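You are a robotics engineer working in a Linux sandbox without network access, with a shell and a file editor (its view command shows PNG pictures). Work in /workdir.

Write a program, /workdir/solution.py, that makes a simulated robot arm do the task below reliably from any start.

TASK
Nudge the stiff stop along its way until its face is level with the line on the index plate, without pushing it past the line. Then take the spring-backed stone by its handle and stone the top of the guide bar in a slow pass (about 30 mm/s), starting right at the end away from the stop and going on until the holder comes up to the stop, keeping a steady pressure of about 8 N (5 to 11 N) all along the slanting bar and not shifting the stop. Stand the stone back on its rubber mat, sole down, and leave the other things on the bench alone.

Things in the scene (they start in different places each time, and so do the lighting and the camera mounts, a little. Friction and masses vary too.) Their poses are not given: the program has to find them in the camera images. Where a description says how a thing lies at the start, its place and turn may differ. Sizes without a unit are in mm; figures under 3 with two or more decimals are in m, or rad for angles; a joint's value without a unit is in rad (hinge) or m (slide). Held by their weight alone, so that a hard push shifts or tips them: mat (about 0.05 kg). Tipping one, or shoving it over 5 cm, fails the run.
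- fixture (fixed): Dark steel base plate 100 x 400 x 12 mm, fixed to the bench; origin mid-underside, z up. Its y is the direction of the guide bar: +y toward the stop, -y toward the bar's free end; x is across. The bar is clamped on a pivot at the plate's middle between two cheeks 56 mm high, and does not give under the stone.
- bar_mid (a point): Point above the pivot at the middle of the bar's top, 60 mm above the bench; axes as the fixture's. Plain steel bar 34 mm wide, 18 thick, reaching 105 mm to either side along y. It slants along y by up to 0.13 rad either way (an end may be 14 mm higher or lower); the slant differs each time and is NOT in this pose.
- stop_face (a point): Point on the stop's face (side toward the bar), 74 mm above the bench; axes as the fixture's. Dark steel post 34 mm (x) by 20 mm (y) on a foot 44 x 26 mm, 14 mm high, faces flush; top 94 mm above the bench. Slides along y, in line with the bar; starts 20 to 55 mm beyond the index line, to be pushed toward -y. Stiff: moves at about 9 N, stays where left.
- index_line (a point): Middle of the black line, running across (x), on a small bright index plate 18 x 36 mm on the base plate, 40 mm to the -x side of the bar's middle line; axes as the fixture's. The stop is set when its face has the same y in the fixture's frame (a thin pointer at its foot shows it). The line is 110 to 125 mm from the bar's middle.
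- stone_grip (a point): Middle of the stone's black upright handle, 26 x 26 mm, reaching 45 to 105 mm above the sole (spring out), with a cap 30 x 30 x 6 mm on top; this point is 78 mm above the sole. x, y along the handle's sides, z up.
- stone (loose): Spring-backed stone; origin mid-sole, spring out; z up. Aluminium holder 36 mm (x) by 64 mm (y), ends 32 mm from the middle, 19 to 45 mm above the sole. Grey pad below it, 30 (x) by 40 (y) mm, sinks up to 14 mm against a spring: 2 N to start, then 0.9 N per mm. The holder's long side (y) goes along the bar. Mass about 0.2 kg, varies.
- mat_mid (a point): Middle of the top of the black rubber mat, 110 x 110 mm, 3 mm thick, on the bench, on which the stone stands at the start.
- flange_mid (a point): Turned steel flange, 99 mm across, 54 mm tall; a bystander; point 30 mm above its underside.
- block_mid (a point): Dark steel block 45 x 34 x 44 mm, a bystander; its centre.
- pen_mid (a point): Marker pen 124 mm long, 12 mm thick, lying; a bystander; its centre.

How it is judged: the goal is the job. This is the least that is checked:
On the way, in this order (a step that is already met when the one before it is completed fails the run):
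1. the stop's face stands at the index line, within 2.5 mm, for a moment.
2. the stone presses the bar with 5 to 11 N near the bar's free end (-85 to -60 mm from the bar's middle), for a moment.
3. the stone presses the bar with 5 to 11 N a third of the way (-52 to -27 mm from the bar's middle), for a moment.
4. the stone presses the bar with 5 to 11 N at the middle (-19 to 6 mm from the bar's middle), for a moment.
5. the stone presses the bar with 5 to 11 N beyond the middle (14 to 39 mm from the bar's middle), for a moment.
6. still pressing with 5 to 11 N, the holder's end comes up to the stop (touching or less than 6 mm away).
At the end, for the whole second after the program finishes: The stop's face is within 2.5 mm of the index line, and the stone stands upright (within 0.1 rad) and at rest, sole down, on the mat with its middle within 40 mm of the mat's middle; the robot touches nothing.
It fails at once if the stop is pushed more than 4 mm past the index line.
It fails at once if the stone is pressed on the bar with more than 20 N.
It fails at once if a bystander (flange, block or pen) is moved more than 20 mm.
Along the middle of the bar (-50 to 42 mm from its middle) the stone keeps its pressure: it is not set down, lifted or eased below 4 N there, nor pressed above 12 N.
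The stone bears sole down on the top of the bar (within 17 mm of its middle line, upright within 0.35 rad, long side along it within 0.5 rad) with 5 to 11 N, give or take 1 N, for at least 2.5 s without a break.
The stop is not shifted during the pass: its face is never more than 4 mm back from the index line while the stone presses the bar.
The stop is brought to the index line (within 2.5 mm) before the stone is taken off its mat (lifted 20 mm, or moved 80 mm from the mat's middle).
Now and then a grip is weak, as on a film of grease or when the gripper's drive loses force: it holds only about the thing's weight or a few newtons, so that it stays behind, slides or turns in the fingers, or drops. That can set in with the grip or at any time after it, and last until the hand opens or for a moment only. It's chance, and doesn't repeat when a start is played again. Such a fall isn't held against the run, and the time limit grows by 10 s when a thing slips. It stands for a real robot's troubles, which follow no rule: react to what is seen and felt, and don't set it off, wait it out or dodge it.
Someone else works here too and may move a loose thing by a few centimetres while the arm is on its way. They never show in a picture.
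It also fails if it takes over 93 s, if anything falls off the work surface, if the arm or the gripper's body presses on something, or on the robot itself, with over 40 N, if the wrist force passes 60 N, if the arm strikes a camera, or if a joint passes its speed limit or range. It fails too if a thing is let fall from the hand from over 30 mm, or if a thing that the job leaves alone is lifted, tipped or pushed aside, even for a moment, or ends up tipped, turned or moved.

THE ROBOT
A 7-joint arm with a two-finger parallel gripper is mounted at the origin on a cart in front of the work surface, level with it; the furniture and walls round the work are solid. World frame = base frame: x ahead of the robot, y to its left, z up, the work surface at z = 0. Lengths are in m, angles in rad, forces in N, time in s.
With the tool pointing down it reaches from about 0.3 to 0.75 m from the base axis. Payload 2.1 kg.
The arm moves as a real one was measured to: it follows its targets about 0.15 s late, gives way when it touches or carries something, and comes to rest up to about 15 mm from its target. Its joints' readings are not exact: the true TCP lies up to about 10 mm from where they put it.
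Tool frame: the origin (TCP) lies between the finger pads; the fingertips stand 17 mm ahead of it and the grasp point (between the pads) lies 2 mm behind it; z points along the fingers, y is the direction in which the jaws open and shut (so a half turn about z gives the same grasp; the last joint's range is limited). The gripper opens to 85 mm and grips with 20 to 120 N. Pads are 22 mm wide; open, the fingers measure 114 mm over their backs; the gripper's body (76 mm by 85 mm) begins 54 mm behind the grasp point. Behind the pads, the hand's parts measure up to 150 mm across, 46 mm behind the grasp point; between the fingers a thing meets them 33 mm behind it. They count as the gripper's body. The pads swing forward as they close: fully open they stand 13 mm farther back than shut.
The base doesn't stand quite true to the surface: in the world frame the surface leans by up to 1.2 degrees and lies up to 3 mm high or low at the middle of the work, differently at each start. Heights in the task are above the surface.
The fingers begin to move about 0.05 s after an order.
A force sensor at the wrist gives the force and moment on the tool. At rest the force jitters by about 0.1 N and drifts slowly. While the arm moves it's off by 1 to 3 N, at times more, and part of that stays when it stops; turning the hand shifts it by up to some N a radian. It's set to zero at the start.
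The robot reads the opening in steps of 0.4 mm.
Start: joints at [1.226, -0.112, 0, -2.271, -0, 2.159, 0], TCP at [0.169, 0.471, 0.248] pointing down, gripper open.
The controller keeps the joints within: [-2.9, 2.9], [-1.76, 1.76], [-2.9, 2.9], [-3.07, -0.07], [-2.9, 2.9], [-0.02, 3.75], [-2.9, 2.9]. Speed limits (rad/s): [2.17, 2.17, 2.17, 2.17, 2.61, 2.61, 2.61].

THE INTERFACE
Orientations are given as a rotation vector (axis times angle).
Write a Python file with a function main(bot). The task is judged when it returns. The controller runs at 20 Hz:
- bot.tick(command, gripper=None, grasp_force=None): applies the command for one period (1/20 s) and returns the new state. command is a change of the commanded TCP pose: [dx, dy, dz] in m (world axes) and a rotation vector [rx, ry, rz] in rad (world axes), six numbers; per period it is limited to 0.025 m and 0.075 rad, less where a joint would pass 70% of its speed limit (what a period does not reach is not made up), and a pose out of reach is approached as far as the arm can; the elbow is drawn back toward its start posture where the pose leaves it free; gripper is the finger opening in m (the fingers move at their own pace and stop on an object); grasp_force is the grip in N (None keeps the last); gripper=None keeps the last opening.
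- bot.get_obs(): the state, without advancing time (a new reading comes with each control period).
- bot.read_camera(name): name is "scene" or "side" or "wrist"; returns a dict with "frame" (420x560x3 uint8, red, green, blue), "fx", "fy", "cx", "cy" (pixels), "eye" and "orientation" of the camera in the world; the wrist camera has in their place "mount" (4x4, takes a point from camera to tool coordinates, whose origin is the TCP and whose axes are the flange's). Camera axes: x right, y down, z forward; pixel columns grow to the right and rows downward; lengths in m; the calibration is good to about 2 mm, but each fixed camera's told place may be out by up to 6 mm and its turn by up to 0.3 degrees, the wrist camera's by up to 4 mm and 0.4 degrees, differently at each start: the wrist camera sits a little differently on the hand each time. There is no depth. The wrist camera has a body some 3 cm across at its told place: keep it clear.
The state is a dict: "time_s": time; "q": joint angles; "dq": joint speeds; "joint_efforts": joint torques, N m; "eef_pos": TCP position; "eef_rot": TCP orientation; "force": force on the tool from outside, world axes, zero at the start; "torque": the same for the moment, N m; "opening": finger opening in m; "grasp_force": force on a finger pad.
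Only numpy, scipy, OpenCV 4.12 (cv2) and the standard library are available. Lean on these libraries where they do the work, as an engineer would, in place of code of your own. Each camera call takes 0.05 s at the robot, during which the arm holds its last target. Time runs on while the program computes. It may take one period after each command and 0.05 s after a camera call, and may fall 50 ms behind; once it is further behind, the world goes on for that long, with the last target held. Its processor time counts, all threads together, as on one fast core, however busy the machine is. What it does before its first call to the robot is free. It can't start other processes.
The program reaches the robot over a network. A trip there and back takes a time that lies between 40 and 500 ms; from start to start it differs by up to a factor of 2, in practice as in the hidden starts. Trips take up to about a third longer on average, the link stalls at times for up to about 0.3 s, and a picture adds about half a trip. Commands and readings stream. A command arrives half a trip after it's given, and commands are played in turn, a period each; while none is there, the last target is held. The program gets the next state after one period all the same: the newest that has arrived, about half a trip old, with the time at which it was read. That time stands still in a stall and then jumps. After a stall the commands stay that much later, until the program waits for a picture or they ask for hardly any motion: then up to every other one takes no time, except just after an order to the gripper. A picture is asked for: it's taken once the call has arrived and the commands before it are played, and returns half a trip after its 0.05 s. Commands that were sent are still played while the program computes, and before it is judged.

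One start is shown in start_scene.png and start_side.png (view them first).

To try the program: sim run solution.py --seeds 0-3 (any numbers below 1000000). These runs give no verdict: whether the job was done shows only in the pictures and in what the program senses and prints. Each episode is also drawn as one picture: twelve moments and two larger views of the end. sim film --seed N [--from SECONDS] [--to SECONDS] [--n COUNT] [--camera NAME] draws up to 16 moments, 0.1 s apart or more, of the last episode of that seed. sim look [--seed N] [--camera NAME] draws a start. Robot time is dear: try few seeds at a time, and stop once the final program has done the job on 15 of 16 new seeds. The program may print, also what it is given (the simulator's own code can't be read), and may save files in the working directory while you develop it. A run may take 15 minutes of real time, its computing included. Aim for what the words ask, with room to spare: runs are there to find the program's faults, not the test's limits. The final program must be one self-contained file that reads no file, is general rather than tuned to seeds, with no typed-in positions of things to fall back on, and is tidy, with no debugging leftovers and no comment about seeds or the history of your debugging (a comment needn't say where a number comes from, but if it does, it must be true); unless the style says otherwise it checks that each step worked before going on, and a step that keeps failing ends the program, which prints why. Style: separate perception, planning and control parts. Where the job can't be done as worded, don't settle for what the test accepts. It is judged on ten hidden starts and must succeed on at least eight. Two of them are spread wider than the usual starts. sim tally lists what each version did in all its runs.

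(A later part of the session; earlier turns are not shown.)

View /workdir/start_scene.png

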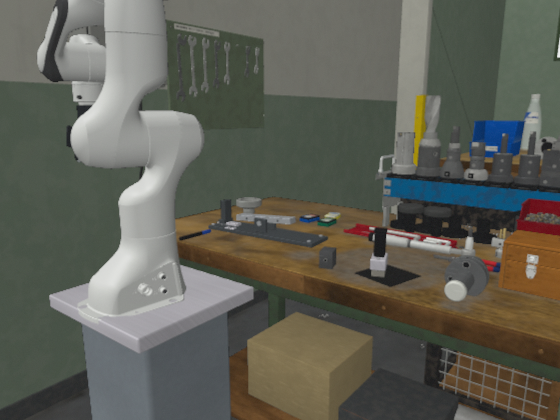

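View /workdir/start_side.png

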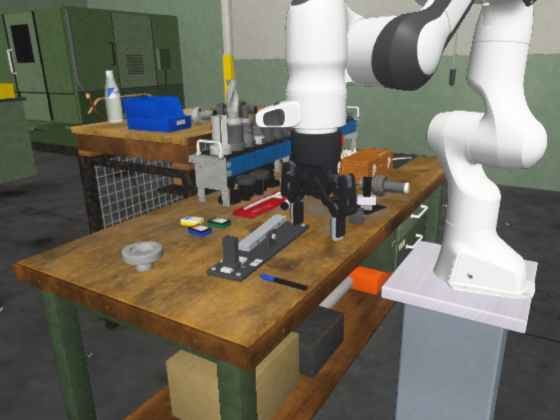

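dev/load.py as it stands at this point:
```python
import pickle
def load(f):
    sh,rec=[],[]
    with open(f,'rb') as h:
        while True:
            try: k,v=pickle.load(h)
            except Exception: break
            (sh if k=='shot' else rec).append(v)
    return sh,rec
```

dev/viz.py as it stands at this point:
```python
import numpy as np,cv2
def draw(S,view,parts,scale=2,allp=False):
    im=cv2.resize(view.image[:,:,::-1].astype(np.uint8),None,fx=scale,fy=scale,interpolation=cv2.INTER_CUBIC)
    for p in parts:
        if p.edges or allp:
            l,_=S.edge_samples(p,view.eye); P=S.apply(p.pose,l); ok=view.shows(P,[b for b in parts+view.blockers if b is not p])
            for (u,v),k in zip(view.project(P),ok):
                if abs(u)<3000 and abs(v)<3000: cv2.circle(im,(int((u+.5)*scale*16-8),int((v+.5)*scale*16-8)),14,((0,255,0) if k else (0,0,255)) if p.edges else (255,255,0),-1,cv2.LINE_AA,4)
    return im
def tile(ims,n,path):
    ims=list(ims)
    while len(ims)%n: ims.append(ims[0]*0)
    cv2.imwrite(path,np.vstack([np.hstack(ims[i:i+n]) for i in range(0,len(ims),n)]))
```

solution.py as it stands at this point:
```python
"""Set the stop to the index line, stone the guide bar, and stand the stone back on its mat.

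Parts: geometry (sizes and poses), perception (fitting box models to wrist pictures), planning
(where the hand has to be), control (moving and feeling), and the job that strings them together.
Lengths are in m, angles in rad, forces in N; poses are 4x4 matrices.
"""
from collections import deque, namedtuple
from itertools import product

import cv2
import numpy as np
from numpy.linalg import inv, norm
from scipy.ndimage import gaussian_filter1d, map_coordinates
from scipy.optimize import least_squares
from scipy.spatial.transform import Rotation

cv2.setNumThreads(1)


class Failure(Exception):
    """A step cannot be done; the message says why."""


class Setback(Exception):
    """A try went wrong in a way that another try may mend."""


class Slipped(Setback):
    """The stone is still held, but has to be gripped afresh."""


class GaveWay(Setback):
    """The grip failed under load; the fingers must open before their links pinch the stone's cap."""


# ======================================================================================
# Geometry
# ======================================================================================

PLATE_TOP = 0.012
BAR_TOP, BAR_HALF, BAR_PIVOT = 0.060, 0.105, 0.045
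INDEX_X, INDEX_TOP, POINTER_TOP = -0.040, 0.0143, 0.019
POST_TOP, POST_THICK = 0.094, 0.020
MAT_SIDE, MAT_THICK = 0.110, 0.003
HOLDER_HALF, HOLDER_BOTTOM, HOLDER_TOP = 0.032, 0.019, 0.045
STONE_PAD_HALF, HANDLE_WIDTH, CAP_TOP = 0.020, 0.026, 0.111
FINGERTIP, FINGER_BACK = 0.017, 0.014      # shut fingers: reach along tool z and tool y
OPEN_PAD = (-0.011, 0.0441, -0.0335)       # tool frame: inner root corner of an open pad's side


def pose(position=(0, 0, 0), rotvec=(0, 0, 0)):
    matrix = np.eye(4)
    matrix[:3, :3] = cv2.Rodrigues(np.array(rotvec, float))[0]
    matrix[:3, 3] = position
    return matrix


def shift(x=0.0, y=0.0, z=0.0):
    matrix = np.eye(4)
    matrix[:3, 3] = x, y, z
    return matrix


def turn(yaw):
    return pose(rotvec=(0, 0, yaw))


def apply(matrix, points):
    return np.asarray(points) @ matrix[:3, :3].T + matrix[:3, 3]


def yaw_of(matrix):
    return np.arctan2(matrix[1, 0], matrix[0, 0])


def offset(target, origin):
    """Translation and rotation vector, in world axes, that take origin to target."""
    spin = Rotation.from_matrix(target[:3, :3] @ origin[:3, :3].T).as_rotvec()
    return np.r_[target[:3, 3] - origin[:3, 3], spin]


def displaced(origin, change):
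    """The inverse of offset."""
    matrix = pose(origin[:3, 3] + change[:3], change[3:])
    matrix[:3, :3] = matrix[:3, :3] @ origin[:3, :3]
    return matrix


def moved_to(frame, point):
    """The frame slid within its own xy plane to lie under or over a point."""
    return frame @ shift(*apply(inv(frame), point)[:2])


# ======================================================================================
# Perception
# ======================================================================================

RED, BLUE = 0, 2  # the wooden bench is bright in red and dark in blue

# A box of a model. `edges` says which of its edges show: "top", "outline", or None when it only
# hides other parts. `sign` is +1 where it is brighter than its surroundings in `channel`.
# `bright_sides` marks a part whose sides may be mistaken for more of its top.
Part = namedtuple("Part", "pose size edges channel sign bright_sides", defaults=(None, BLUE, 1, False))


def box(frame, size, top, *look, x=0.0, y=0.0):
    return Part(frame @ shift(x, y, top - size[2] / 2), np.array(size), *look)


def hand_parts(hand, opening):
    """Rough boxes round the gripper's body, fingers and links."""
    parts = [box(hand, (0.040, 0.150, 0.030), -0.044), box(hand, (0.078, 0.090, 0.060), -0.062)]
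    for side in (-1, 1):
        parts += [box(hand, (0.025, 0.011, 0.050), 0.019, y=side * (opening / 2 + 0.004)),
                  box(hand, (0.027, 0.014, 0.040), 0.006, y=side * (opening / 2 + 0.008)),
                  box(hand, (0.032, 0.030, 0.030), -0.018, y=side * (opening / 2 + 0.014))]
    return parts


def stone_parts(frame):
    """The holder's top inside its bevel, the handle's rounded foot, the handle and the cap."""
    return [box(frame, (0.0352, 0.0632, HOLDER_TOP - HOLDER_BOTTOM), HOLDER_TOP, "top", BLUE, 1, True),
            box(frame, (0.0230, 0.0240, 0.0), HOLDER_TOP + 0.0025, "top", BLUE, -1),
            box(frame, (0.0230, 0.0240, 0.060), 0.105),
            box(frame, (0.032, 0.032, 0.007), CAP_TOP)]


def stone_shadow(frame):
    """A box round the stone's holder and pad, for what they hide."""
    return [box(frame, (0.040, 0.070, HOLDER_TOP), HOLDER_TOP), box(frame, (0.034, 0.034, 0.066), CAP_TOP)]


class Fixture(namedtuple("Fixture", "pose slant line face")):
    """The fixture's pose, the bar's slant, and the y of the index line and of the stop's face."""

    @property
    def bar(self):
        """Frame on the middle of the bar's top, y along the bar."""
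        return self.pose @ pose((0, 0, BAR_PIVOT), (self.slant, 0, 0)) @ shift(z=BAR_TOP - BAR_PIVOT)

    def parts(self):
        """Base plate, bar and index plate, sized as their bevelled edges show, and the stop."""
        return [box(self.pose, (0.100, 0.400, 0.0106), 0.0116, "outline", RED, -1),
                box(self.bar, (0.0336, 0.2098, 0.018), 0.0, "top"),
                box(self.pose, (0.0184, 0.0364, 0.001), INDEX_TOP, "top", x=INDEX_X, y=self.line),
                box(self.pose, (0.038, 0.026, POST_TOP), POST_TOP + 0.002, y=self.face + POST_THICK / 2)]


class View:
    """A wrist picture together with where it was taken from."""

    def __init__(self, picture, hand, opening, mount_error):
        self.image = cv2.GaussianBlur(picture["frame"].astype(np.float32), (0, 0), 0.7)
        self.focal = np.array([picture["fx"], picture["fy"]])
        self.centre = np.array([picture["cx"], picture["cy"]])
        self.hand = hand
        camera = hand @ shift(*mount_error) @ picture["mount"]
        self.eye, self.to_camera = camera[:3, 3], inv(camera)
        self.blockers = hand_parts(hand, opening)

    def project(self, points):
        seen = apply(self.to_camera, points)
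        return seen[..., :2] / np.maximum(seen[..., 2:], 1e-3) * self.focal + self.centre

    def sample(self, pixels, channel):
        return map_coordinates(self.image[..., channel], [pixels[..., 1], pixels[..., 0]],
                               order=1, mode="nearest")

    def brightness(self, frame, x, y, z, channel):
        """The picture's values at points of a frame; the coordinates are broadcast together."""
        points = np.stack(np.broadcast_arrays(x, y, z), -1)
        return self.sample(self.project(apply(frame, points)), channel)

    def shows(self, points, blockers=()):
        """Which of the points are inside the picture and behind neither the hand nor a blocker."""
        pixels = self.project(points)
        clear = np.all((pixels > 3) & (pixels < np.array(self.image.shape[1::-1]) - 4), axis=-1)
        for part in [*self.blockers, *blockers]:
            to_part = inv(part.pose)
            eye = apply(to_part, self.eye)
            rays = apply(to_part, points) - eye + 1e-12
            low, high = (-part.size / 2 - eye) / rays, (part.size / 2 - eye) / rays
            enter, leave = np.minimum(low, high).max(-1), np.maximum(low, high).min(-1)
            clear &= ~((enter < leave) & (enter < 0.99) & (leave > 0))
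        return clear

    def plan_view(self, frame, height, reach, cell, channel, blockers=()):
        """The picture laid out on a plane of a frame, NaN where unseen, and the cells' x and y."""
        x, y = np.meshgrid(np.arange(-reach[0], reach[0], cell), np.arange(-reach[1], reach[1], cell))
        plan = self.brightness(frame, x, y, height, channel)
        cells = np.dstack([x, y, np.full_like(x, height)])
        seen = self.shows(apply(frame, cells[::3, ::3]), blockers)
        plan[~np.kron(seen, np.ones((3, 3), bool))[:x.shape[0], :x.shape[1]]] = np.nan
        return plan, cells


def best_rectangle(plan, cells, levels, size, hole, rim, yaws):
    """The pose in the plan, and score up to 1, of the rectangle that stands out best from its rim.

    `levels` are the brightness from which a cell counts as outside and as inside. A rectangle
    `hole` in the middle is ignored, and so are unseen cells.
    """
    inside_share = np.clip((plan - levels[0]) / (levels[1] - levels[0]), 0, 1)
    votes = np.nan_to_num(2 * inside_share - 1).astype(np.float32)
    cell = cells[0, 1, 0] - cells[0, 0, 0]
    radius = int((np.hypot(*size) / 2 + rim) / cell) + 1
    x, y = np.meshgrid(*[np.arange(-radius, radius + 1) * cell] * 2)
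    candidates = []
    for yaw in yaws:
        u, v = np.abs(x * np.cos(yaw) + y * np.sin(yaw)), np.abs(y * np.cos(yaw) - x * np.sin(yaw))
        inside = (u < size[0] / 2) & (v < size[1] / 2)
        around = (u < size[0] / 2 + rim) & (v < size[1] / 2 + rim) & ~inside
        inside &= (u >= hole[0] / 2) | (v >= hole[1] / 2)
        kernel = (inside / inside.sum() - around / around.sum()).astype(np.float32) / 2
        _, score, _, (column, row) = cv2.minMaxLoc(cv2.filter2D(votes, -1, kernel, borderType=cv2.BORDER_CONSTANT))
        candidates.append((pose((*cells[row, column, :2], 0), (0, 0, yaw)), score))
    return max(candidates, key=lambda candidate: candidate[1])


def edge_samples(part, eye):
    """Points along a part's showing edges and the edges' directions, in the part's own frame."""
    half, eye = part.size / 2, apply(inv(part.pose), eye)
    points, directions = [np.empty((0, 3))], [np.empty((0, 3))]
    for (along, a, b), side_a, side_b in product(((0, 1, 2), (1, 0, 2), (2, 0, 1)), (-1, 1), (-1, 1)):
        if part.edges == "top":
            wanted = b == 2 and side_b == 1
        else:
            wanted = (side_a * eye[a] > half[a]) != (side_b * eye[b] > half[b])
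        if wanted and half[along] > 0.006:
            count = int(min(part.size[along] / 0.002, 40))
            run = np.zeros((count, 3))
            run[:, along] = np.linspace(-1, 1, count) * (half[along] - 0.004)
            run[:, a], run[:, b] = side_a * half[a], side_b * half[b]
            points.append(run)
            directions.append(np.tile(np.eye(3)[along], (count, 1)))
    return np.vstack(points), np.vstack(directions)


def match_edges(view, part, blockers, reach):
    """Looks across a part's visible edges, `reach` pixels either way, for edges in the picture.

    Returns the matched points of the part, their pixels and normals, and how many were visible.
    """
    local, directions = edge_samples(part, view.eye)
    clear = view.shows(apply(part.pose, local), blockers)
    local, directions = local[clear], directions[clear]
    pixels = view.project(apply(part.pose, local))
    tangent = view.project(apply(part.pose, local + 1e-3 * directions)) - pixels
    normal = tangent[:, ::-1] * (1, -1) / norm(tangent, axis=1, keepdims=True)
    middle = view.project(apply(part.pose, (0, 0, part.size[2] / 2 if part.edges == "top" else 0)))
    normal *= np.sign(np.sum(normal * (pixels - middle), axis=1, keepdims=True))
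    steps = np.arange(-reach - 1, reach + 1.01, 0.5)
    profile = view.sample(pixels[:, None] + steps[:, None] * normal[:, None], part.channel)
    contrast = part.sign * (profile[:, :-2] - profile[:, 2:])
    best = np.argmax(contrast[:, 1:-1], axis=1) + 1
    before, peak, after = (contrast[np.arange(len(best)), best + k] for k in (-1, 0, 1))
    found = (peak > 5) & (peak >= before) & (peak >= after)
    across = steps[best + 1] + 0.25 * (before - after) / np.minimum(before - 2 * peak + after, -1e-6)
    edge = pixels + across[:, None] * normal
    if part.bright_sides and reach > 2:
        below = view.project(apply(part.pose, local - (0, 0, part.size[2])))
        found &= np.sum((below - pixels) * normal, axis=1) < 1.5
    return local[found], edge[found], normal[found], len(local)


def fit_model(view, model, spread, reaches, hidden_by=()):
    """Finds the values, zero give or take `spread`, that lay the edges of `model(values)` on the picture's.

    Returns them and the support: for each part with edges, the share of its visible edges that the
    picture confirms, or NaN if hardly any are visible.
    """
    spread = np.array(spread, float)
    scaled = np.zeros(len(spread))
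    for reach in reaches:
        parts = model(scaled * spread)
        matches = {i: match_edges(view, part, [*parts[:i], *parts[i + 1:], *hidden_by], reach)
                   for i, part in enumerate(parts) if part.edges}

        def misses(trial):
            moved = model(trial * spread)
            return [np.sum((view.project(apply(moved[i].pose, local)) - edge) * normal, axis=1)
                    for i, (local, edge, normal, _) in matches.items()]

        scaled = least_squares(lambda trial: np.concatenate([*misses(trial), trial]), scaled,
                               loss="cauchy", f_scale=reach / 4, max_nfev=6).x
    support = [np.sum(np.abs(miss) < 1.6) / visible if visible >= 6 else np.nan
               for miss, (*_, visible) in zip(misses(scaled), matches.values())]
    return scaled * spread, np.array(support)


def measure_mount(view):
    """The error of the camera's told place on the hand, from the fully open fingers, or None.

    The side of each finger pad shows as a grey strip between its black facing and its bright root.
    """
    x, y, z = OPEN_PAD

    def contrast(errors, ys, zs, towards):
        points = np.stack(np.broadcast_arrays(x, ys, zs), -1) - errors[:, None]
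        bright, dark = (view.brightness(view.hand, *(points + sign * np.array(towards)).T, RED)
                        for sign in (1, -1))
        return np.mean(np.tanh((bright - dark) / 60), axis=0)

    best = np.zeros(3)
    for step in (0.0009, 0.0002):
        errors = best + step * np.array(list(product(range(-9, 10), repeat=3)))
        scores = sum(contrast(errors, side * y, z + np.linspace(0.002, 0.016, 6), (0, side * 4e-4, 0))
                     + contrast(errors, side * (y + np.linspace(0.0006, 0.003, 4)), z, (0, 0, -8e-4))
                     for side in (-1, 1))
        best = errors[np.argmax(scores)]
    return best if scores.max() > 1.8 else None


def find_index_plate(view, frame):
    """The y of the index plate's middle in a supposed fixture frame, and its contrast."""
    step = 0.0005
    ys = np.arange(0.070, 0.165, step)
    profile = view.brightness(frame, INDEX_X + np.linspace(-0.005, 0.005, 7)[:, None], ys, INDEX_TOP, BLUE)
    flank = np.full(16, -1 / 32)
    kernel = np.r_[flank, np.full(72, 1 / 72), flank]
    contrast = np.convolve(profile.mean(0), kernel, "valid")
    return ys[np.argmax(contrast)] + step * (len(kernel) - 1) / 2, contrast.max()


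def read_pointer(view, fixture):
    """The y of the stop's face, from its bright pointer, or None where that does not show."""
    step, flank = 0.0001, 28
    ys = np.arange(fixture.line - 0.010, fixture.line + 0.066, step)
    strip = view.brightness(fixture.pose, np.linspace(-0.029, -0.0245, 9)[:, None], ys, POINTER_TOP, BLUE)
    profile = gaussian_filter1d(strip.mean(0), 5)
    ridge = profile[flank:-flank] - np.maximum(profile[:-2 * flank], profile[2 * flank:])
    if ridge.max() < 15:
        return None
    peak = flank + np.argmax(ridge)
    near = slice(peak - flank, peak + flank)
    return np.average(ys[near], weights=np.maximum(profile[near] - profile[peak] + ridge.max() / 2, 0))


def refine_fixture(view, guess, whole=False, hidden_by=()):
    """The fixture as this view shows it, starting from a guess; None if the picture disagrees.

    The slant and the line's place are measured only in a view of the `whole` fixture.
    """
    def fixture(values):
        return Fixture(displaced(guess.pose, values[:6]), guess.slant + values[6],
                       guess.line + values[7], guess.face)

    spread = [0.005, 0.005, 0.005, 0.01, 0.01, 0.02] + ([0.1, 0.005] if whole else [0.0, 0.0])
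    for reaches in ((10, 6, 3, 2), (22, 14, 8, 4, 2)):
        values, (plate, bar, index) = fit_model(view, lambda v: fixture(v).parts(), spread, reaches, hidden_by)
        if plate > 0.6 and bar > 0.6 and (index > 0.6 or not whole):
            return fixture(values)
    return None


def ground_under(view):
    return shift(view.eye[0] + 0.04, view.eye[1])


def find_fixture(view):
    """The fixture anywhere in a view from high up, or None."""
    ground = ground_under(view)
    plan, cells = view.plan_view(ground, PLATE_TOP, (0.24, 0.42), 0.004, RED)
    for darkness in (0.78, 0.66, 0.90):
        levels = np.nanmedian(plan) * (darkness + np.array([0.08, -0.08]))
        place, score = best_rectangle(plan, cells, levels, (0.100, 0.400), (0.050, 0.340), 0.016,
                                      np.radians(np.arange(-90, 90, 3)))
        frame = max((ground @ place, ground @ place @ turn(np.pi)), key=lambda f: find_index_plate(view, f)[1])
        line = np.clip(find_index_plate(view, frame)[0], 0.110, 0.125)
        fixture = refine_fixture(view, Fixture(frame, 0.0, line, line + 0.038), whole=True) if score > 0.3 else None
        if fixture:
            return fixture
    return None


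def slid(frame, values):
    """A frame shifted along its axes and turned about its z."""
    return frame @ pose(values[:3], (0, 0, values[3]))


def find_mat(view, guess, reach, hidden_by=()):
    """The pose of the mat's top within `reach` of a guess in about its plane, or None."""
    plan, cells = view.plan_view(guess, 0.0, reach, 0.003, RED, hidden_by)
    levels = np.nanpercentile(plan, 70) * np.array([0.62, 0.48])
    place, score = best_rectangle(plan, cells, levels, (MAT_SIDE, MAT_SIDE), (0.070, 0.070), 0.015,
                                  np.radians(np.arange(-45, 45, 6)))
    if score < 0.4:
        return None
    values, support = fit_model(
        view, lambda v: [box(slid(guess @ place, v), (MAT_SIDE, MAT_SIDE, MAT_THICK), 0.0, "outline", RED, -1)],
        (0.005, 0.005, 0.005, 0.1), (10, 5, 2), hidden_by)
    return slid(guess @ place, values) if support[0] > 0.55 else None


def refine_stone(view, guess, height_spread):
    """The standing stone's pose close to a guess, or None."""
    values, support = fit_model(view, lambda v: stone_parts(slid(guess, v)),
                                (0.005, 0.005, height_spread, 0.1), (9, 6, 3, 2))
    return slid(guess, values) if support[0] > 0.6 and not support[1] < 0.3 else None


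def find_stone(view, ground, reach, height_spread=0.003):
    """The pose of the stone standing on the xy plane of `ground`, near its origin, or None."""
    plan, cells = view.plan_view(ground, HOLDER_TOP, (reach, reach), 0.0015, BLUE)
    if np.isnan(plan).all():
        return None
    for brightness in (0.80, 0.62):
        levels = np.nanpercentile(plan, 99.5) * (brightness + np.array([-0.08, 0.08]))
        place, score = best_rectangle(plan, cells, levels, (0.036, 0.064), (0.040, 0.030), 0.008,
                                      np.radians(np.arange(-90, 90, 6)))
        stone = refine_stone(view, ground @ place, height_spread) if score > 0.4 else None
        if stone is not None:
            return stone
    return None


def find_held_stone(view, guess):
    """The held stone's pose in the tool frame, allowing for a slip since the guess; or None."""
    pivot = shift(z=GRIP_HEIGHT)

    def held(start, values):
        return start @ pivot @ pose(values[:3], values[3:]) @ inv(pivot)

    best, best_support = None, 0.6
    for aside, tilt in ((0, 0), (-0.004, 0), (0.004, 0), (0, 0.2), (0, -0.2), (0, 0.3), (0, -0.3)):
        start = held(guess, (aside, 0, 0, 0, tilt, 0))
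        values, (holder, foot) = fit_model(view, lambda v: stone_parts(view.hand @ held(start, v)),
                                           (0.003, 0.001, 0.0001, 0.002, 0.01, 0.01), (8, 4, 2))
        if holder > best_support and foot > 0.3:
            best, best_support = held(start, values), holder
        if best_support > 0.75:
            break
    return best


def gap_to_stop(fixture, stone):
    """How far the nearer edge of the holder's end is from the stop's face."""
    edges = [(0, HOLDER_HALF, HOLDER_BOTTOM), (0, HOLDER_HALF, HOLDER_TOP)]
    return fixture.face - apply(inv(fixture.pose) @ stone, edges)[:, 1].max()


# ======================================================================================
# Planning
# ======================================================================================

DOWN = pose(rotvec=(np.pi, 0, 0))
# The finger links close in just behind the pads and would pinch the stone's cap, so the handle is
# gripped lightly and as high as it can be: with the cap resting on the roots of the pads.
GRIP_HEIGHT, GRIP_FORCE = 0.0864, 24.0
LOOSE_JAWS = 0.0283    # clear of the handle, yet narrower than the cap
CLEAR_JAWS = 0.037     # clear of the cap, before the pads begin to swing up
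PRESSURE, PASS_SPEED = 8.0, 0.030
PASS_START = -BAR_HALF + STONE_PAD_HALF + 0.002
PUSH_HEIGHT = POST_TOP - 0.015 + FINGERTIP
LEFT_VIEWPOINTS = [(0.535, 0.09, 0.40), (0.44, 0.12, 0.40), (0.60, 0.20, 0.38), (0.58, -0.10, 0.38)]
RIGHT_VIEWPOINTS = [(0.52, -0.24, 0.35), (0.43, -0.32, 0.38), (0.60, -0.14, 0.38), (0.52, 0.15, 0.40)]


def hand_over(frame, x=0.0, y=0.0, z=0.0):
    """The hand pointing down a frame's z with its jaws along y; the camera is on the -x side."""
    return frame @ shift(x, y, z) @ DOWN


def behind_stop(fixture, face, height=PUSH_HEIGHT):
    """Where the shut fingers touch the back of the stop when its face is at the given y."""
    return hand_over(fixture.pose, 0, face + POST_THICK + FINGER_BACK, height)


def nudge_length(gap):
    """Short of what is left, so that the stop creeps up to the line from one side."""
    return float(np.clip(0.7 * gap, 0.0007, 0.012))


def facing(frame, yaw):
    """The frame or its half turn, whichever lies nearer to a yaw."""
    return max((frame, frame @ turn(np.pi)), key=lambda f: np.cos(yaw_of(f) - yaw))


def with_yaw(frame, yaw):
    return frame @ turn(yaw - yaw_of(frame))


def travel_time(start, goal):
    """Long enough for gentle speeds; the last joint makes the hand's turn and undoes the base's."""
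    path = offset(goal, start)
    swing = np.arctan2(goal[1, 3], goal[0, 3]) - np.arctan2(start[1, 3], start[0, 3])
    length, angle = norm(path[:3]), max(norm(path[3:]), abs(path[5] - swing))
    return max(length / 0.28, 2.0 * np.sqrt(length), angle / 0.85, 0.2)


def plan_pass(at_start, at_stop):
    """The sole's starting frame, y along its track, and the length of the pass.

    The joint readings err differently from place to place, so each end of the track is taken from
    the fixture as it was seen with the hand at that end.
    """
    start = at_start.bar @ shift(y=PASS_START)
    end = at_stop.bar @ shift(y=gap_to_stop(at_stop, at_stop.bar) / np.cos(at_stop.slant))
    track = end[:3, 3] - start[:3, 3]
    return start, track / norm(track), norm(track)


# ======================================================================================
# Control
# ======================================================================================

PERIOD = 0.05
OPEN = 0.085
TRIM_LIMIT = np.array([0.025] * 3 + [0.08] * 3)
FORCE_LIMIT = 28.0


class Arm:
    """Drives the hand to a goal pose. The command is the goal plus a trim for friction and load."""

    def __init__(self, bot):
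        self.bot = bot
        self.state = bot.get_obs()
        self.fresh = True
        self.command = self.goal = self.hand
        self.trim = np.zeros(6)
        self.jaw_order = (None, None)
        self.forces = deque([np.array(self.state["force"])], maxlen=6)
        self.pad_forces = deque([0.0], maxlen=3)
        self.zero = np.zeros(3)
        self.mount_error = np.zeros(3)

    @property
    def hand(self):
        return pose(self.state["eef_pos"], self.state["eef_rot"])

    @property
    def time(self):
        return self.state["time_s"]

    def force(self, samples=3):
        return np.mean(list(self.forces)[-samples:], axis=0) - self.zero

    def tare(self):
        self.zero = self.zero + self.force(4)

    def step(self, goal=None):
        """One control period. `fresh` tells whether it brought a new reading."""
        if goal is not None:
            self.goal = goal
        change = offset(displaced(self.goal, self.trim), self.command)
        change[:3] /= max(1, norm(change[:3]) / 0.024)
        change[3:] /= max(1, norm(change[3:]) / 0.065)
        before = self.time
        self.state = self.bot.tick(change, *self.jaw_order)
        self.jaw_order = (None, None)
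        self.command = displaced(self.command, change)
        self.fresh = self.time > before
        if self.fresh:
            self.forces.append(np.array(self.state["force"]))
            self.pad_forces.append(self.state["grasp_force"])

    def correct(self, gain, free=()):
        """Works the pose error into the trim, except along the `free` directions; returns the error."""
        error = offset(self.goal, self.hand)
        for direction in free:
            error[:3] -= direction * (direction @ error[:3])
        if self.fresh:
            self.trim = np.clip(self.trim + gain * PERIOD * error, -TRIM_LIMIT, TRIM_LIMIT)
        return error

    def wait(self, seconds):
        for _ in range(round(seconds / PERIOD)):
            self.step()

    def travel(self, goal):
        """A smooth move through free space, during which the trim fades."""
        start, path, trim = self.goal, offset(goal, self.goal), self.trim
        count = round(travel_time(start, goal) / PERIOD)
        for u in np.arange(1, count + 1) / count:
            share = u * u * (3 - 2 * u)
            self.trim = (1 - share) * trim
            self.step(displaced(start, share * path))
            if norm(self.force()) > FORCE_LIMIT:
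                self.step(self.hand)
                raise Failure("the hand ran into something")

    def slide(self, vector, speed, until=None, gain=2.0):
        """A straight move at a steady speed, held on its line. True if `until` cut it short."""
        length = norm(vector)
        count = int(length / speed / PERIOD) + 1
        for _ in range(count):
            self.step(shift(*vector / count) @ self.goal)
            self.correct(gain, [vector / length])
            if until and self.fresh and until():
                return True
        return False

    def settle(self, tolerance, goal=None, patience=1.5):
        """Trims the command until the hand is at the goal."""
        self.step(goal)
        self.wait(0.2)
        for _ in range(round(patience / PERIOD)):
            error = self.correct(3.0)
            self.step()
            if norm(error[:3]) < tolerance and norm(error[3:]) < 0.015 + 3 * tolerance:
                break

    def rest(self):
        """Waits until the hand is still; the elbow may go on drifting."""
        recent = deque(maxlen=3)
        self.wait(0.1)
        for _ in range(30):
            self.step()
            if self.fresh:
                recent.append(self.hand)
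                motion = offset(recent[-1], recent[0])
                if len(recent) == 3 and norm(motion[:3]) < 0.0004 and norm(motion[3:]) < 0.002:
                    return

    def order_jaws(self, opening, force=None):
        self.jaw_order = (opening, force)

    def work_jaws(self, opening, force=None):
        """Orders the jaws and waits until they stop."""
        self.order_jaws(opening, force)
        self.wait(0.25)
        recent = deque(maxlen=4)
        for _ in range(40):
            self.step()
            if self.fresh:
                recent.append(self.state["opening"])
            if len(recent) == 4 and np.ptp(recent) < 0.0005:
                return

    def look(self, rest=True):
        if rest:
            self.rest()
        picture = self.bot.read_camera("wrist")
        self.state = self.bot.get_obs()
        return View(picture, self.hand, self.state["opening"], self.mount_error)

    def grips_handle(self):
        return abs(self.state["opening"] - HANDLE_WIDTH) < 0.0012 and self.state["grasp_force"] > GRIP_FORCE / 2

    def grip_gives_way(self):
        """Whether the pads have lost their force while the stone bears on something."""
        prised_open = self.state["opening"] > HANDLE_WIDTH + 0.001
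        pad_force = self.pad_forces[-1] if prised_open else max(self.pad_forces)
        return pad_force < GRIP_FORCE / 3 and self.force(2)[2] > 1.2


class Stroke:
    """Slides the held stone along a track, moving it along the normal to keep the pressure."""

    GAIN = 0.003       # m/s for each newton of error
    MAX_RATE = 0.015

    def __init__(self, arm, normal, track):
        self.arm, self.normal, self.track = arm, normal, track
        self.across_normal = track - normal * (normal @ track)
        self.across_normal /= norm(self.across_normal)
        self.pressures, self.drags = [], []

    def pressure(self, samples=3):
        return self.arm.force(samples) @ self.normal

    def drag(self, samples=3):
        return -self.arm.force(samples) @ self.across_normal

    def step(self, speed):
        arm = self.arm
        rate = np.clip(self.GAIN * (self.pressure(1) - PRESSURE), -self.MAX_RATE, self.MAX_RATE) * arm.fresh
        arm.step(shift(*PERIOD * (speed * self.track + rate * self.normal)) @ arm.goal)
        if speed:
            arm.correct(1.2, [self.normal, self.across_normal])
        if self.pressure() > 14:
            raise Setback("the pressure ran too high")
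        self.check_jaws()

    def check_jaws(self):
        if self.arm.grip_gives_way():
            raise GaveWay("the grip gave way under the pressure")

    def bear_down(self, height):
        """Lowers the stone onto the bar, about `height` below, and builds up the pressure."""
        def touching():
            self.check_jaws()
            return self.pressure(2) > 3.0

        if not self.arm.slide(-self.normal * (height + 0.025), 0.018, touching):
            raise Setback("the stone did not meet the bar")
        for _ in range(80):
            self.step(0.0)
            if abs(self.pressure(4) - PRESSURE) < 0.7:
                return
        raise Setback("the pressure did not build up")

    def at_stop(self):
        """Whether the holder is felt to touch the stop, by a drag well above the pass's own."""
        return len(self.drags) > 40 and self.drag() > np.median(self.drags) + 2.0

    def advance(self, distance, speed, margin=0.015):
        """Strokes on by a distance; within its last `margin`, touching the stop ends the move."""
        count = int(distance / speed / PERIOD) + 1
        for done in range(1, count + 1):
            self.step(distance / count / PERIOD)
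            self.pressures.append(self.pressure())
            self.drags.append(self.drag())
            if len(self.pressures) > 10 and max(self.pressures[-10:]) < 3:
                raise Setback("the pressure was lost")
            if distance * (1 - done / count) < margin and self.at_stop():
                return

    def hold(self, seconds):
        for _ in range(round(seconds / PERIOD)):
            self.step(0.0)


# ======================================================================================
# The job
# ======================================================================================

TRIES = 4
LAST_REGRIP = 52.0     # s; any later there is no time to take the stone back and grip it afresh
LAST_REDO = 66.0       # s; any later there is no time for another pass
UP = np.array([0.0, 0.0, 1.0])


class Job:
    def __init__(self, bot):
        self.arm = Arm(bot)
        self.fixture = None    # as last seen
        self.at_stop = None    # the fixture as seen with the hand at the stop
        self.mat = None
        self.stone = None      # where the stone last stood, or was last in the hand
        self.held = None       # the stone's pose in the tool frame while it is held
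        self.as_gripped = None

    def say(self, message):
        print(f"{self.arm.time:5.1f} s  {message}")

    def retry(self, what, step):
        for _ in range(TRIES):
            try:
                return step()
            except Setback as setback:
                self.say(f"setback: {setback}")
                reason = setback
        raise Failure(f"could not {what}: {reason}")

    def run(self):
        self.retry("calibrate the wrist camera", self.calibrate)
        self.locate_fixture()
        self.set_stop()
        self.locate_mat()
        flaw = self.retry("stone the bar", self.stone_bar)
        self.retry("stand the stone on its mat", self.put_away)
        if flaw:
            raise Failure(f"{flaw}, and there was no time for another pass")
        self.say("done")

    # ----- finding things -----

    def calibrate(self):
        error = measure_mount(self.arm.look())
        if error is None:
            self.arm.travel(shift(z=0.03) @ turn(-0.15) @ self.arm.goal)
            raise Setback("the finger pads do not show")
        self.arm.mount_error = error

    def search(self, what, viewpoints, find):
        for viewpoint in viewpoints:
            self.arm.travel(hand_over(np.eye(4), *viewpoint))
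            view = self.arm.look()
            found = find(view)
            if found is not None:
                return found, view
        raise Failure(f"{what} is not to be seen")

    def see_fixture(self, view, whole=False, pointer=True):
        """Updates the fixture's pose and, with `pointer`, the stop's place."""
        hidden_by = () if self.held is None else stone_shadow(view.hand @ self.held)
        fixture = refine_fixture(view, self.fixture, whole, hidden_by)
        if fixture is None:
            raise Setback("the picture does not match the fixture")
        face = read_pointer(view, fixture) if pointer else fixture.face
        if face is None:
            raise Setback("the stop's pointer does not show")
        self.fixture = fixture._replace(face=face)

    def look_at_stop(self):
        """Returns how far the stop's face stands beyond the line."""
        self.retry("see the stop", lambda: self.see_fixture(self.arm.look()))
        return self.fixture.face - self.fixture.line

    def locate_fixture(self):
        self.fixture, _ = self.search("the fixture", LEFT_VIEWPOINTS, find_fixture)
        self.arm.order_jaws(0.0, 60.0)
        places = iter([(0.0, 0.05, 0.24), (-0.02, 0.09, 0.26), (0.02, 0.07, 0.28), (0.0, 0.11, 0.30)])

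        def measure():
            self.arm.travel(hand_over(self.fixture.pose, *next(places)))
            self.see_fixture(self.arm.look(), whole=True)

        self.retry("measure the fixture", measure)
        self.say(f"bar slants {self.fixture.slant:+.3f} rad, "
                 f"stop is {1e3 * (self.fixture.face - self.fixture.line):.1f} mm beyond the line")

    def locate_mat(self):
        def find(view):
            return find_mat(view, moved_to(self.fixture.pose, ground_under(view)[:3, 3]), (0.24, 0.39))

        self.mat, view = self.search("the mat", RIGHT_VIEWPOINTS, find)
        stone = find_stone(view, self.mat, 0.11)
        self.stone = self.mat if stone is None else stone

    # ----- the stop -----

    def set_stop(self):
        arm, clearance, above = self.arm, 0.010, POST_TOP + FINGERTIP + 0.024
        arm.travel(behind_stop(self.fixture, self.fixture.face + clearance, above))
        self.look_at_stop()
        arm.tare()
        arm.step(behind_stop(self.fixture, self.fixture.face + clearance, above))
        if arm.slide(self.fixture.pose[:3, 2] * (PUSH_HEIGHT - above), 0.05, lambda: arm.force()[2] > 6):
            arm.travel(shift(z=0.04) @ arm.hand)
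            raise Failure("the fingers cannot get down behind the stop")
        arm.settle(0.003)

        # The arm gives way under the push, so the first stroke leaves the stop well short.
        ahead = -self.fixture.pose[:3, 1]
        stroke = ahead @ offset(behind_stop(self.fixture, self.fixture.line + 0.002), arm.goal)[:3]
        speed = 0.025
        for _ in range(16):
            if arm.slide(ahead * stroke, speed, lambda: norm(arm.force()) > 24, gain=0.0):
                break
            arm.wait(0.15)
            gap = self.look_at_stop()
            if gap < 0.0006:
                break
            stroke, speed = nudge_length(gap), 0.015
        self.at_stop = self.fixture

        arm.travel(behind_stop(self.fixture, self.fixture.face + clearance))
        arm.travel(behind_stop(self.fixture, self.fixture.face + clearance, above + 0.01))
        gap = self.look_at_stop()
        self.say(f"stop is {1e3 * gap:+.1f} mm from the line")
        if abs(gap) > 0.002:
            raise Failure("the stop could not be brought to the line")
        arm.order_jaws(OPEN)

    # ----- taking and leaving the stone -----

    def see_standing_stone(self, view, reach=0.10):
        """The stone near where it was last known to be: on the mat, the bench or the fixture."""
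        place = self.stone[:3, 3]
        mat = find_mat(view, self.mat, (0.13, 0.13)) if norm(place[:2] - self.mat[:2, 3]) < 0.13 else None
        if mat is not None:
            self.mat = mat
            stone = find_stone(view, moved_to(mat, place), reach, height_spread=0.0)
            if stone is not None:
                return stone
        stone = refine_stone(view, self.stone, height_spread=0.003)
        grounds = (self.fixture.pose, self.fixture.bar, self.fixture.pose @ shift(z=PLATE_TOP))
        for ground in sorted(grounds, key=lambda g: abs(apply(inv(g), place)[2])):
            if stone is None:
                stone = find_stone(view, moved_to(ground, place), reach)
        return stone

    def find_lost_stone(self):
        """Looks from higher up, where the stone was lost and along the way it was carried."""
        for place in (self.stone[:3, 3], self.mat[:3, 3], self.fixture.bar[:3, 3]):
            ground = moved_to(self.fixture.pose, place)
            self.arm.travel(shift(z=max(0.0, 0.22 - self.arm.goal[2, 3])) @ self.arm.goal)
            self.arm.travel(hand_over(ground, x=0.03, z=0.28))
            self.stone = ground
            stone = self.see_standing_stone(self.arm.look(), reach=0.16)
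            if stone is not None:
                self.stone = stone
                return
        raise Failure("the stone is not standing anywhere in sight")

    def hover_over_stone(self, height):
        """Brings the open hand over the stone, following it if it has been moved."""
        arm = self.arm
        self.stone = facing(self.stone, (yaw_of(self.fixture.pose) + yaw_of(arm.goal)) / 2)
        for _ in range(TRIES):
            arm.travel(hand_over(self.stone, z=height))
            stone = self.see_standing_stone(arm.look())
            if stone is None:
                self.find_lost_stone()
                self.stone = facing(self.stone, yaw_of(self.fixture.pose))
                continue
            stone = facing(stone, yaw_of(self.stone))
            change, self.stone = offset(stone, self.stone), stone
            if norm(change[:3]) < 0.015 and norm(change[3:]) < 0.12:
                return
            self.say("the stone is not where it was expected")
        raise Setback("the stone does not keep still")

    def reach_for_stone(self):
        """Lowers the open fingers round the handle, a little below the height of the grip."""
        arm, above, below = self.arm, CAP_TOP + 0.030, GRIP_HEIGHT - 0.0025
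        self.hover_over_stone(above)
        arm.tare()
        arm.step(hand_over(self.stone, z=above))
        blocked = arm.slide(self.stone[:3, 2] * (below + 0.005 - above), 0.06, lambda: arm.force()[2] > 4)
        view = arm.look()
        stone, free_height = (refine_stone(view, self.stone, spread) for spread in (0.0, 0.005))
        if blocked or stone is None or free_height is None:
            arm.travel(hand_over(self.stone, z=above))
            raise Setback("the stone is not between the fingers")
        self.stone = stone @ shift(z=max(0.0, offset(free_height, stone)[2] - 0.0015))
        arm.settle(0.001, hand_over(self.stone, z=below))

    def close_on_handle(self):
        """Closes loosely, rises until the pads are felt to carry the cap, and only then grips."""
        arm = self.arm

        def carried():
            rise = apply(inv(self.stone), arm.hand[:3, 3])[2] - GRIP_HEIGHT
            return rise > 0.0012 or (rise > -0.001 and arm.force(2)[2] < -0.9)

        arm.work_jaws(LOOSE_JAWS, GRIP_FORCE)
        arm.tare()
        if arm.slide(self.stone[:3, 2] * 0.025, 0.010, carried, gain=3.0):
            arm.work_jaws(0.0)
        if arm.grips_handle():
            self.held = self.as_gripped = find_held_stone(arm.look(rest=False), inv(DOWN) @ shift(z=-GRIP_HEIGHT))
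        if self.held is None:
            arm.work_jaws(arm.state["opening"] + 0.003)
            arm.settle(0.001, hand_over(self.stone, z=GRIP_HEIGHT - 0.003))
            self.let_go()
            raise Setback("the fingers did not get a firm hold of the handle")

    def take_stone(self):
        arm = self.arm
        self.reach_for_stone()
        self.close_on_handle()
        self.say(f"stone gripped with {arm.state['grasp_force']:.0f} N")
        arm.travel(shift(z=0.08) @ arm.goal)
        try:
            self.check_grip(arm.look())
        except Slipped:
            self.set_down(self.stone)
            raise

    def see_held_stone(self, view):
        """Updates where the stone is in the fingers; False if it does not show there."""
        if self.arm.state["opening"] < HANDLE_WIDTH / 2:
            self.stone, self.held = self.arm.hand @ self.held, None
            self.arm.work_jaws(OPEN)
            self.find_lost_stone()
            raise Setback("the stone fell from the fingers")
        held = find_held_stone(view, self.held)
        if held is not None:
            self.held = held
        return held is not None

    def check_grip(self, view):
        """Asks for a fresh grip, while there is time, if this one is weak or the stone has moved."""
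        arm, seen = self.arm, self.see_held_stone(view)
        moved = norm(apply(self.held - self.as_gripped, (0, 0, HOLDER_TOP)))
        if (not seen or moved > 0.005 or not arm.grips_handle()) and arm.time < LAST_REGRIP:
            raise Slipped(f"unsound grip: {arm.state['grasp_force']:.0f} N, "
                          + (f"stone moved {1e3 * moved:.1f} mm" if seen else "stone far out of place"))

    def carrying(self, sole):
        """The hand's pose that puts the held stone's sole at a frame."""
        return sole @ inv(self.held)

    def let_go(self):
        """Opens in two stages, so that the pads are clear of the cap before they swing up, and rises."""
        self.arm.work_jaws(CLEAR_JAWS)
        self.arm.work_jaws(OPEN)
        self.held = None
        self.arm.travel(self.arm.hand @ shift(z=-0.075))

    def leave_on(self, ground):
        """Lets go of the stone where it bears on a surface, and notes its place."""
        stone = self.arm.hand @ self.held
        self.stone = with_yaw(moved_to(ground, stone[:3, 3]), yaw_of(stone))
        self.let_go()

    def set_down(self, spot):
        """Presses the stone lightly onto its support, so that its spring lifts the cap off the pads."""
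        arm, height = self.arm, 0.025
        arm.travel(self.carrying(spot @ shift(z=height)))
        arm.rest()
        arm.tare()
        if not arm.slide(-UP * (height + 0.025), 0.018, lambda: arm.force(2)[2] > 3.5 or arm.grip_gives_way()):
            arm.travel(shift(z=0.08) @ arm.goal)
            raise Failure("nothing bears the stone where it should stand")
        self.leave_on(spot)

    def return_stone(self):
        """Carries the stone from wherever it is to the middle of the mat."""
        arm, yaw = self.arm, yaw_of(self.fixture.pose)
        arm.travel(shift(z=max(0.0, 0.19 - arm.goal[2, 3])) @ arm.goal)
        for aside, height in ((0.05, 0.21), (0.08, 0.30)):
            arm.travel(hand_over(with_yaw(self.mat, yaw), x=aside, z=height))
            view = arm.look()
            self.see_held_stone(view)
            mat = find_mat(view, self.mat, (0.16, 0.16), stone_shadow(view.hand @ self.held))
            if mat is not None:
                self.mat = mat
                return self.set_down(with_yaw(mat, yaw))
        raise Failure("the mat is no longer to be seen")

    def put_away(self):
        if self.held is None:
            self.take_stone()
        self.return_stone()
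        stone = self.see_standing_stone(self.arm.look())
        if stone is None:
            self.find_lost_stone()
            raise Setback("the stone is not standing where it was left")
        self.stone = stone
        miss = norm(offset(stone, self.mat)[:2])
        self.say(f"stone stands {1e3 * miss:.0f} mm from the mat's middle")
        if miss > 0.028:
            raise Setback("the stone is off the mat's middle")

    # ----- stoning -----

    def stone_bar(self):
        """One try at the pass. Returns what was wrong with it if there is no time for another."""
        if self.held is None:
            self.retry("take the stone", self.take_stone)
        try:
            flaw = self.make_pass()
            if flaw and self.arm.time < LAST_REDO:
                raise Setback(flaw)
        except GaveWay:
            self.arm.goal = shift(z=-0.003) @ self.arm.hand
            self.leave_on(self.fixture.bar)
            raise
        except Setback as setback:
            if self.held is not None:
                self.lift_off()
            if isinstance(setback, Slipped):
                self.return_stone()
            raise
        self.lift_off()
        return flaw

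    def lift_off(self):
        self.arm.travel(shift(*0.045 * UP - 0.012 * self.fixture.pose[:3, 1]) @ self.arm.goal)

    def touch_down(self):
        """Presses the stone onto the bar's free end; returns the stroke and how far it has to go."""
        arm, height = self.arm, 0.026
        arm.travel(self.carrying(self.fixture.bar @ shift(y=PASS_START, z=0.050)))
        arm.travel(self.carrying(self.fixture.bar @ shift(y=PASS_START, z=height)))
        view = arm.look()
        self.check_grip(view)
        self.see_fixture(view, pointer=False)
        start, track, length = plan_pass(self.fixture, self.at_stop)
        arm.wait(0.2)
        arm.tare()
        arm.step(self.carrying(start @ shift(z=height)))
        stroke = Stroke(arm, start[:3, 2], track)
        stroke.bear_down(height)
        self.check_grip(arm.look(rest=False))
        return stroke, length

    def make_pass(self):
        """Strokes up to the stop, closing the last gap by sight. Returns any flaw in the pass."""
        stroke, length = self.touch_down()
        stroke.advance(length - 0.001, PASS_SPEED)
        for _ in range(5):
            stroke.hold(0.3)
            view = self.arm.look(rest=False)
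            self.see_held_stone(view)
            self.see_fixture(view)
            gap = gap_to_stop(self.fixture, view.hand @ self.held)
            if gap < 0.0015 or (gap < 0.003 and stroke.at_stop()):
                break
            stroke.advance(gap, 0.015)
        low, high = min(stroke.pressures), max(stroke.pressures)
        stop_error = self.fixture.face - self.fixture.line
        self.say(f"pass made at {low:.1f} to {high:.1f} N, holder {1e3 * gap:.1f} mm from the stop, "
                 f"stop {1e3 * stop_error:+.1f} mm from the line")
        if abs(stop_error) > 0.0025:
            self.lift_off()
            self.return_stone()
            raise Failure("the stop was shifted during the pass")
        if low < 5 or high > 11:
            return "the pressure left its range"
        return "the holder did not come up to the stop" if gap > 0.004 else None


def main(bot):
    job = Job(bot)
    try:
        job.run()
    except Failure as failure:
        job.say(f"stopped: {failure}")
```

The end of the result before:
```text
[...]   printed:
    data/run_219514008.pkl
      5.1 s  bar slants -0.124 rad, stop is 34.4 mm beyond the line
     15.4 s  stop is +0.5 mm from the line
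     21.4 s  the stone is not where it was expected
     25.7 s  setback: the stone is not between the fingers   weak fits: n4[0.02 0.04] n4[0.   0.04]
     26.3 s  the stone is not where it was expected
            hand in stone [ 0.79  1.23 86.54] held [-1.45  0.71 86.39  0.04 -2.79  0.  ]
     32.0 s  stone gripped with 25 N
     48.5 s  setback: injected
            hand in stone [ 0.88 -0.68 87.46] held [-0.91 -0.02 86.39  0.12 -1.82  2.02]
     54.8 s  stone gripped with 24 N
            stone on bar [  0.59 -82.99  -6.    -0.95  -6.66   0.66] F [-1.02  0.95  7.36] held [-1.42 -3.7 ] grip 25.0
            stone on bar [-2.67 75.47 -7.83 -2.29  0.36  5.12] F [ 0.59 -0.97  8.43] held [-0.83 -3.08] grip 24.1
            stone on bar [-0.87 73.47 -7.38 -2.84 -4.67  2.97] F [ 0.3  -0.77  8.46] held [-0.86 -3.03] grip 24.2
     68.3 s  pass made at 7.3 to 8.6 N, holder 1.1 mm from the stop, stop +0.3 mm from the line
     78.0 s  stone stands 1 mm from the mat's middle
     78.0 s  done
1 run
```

```bash
cd /workdir; python3 - <<'E'
s=open('solution.py').read()
a='''        self.stone = facing(self.stone, (yaw_of(self.fixture.pose) + yaw_of(arm.goal)) / 2)
        for _ in range(TRIES):
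'''
assert a in s
s=s.replace(a,'''        for _ in range(TRIES):
            self.stone = easier_grip(self.stone, arm.goal, self.fixture)
''').replace('''                self.stone = facing(self.stone, yaw_of(self.fixture.pose))
''','')
s=s.replace('''def with_yaw(''','''def easier_grip(stone, hand, fixture):
    """Of the stone's two grips, the one that takes less turning now and at the bar."""
    return facing(stone, np.mean([yaw_of(hand), yaw_of(fixture.pose), bearing(stone)]))


def with_yaw(''')
s=s.replace('''def offset(target''','''def bearing(matrix):
    return np.arctan2(matrix[1, 3], matrix[0, 3])


def offset(target''')
s=s.replace("swing = np.arctan2(goal[1, 3], goal[0, 3]) - np.arctan2(start[1, 3], start[0, 3])","swing = bearing(goal) - bearing(start)")
open('solution.py','w').write(s)
E
cat > dev/t8.py <<'E'
import glob,sys,numpy as np,cv2
from load import load
from multiprocessing import Pool
sys.path.insert(0,'.'); import solution as S
np.set_printoptions(precision=1,suppress=True,linewidth=200)
def one(f):
    sh,_=load(f); out=[]; ref=None
    for name,gain,gam,lift in (('nom',1,1,0),('dark',.55,1.1,0),('bright',1.35,.9,0),('haze',.75,1,50),('warm',np.array([1.1,.95,.75]),1,0),('cold',np.array([.8,1,1.2]),1,0)):
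        def V(k,m):
            c,o,_=sh[k]; c=dict(c); c['frame']=np.clip(255*(c['frame']/255.)**gam*gain+lift+np.random.randn(420,560,3)*2,0,255).astype(np.uint8)
            return S.View(c,S.pose(o['eef_pos'],o['eef_rot']),o['opening'],m)
        st='mount'
        try:
            m=S.measure_mount(V(0,np.zeros(3))); m+0; st='fixture'
            fx=S.find_fixture(V(1,m)); v=V(2,m); fx=S.refine_fixture(v,fx,True); st='pointer'; fx=fx._replace(face=S.read_pointer(v,fx)+0)
            k=[i for i,(c,o,_) in enumerate(sh) if i>3 and o['opening']>.08][0]; st='stop'
            for j in range(3,k):
                v=V(j,m); fx=S.refine_fixture(v,fx); fx=fx._replace(face=S.read_pointer(v,fx)+0)
            st='mat'; v=V(k,m); mat=S.find_mat(v,S.moved_to(fx.pose,S.ground_under(v)[:3,3]),(.24,.39)); st='stone'; s=S.find_stone(v,mat,.11)+0
            st='hover'; v=V(k+1,m); mat=S.find_mat(v,mat,(.13,.13)); s=S.find_stone(v,S.moved_to(mat,s[:3,3]),.1,0.); st='low'; v=V(k+2,m); s=S.refine_stone(v,s,0.); s2=S.refine_stone(v,s,.005)
            st='held'; h=S.find_held_stone(V(k+3,m),S.inv(S.DOWN)@S.shift(z=-S.GRIP_HEIGHT)); h=S.find_held_stone(V(k+5,m),h); h=S.find_held_stone(V(k+6,m),h)+0
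            st='bar'; v=V(k+5,m); S.refine_fixture(v,fx,False,S.stone_shadow(v.hand@h)).pose
            r=1e3*np.r_[m[2],fx.slant,fx.face-fx.line,s[:3,3],s2[2,3],h[0,3]]
            if ref is None: ref=r; out.append('dz %.1f'%(r[6]-r[5]))
            elif (np.abs(r-ref)>[.6,6,.3,1,1,1,2,1]).any(): out.append('%s %s'%(name,r-ref))
        except Exception as e: out.append('%s FAIL %s'%(name,st))
    return f[9:-4],out
with Pool(4) as p:
    for r in p.map(one,[f for f in sorted(glob.glob('data/run_2184*')+glob.glob('data/run_218[68]?????.pkl')+glob.glob('data/run_219218236*')) if len(f)>21]): print(*r)
E
OMP_NUM_THREADS=1 python3 dev/t8.py; sim film --seed 0 --from 35.6 --to 42 --n 12 --camera wrist
```

```text
218446790 ['dz 0.9', 'bright [-0.4 -6.1  0.3 -0.3  0.5  0.1  1.4 -0.7]']
218446794 ['dz 2.0', 'bright FAIL low', 'haze FAIL hover', 'cold [ 0.   1.8 -0.4  0.1 -0.3  0.   0.6 -0.3]']
218446800 ['dz 0.3', 'haze FAIL stone']
218447388 ['dz 1.5']
218683393 ['dz 2.5', 'bright FAIL low', 'cold FAIL low']
218683762 ['dz 2.8', 'bright [-0.6 13.2 -0.9  0.2 -1.3  1.2  1.7 -0.4]']
218684242 ['dz 2.3', 'bright [ 0.  -0.8 -0.4  0.3 -0.4 -0.4  1.  -0.4]']
218685219 ['dz 0.9', 'bright [-0.4 19.1 -0.1  0.4  0.2  0.3  2.1 -0.4]', 'haze FAIL hover']
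218854416 ['dz 1.0', 'bright FAIL low', 'haze FAIL stone']
218865804 ['dz 0.1', 'bright [-1.1 -1.9 -0.1 -0.6  0.2  0.9  2.2 -0.5]']
218875659 ['dz 1.0', 'bright FAIL low', 'cold FAIL low']
218880548 ['dz 2.6', 'bright [-0.4 -2.4 -0.4 -0.1 -0.8  0.9  1.4 -0.2]']
219218236 ['dz 1.1', 'bright FAIL held', 'haze FAIL hover']
picture: /workdir/pics/part_0_0.png
```

View /workdir/pics/part_0_0.png

```bash
cd /workdir; cat > dev/t9.py <<'E'
import glob,sys,numpy as np,cv2
from load import load
from viz import tile
ims=[]
for f in [f for f in sorted(glob.glob('data/run_2184*')+glob.glob('data/run_218[68]?????.pkl')) if len(f)>21]:
    sh,_=load(f); k=[i for i,(c,o,_) in enumerate(sh) if i>3 and o['opening']>.08][0]
    ims.append(sh[k+2][0]['frame'][120:340,180:480,::-1])
tile(ims,4,'pics/d.png')
E
python3 dev/t9.py
```

View /workdir/pics/d.png

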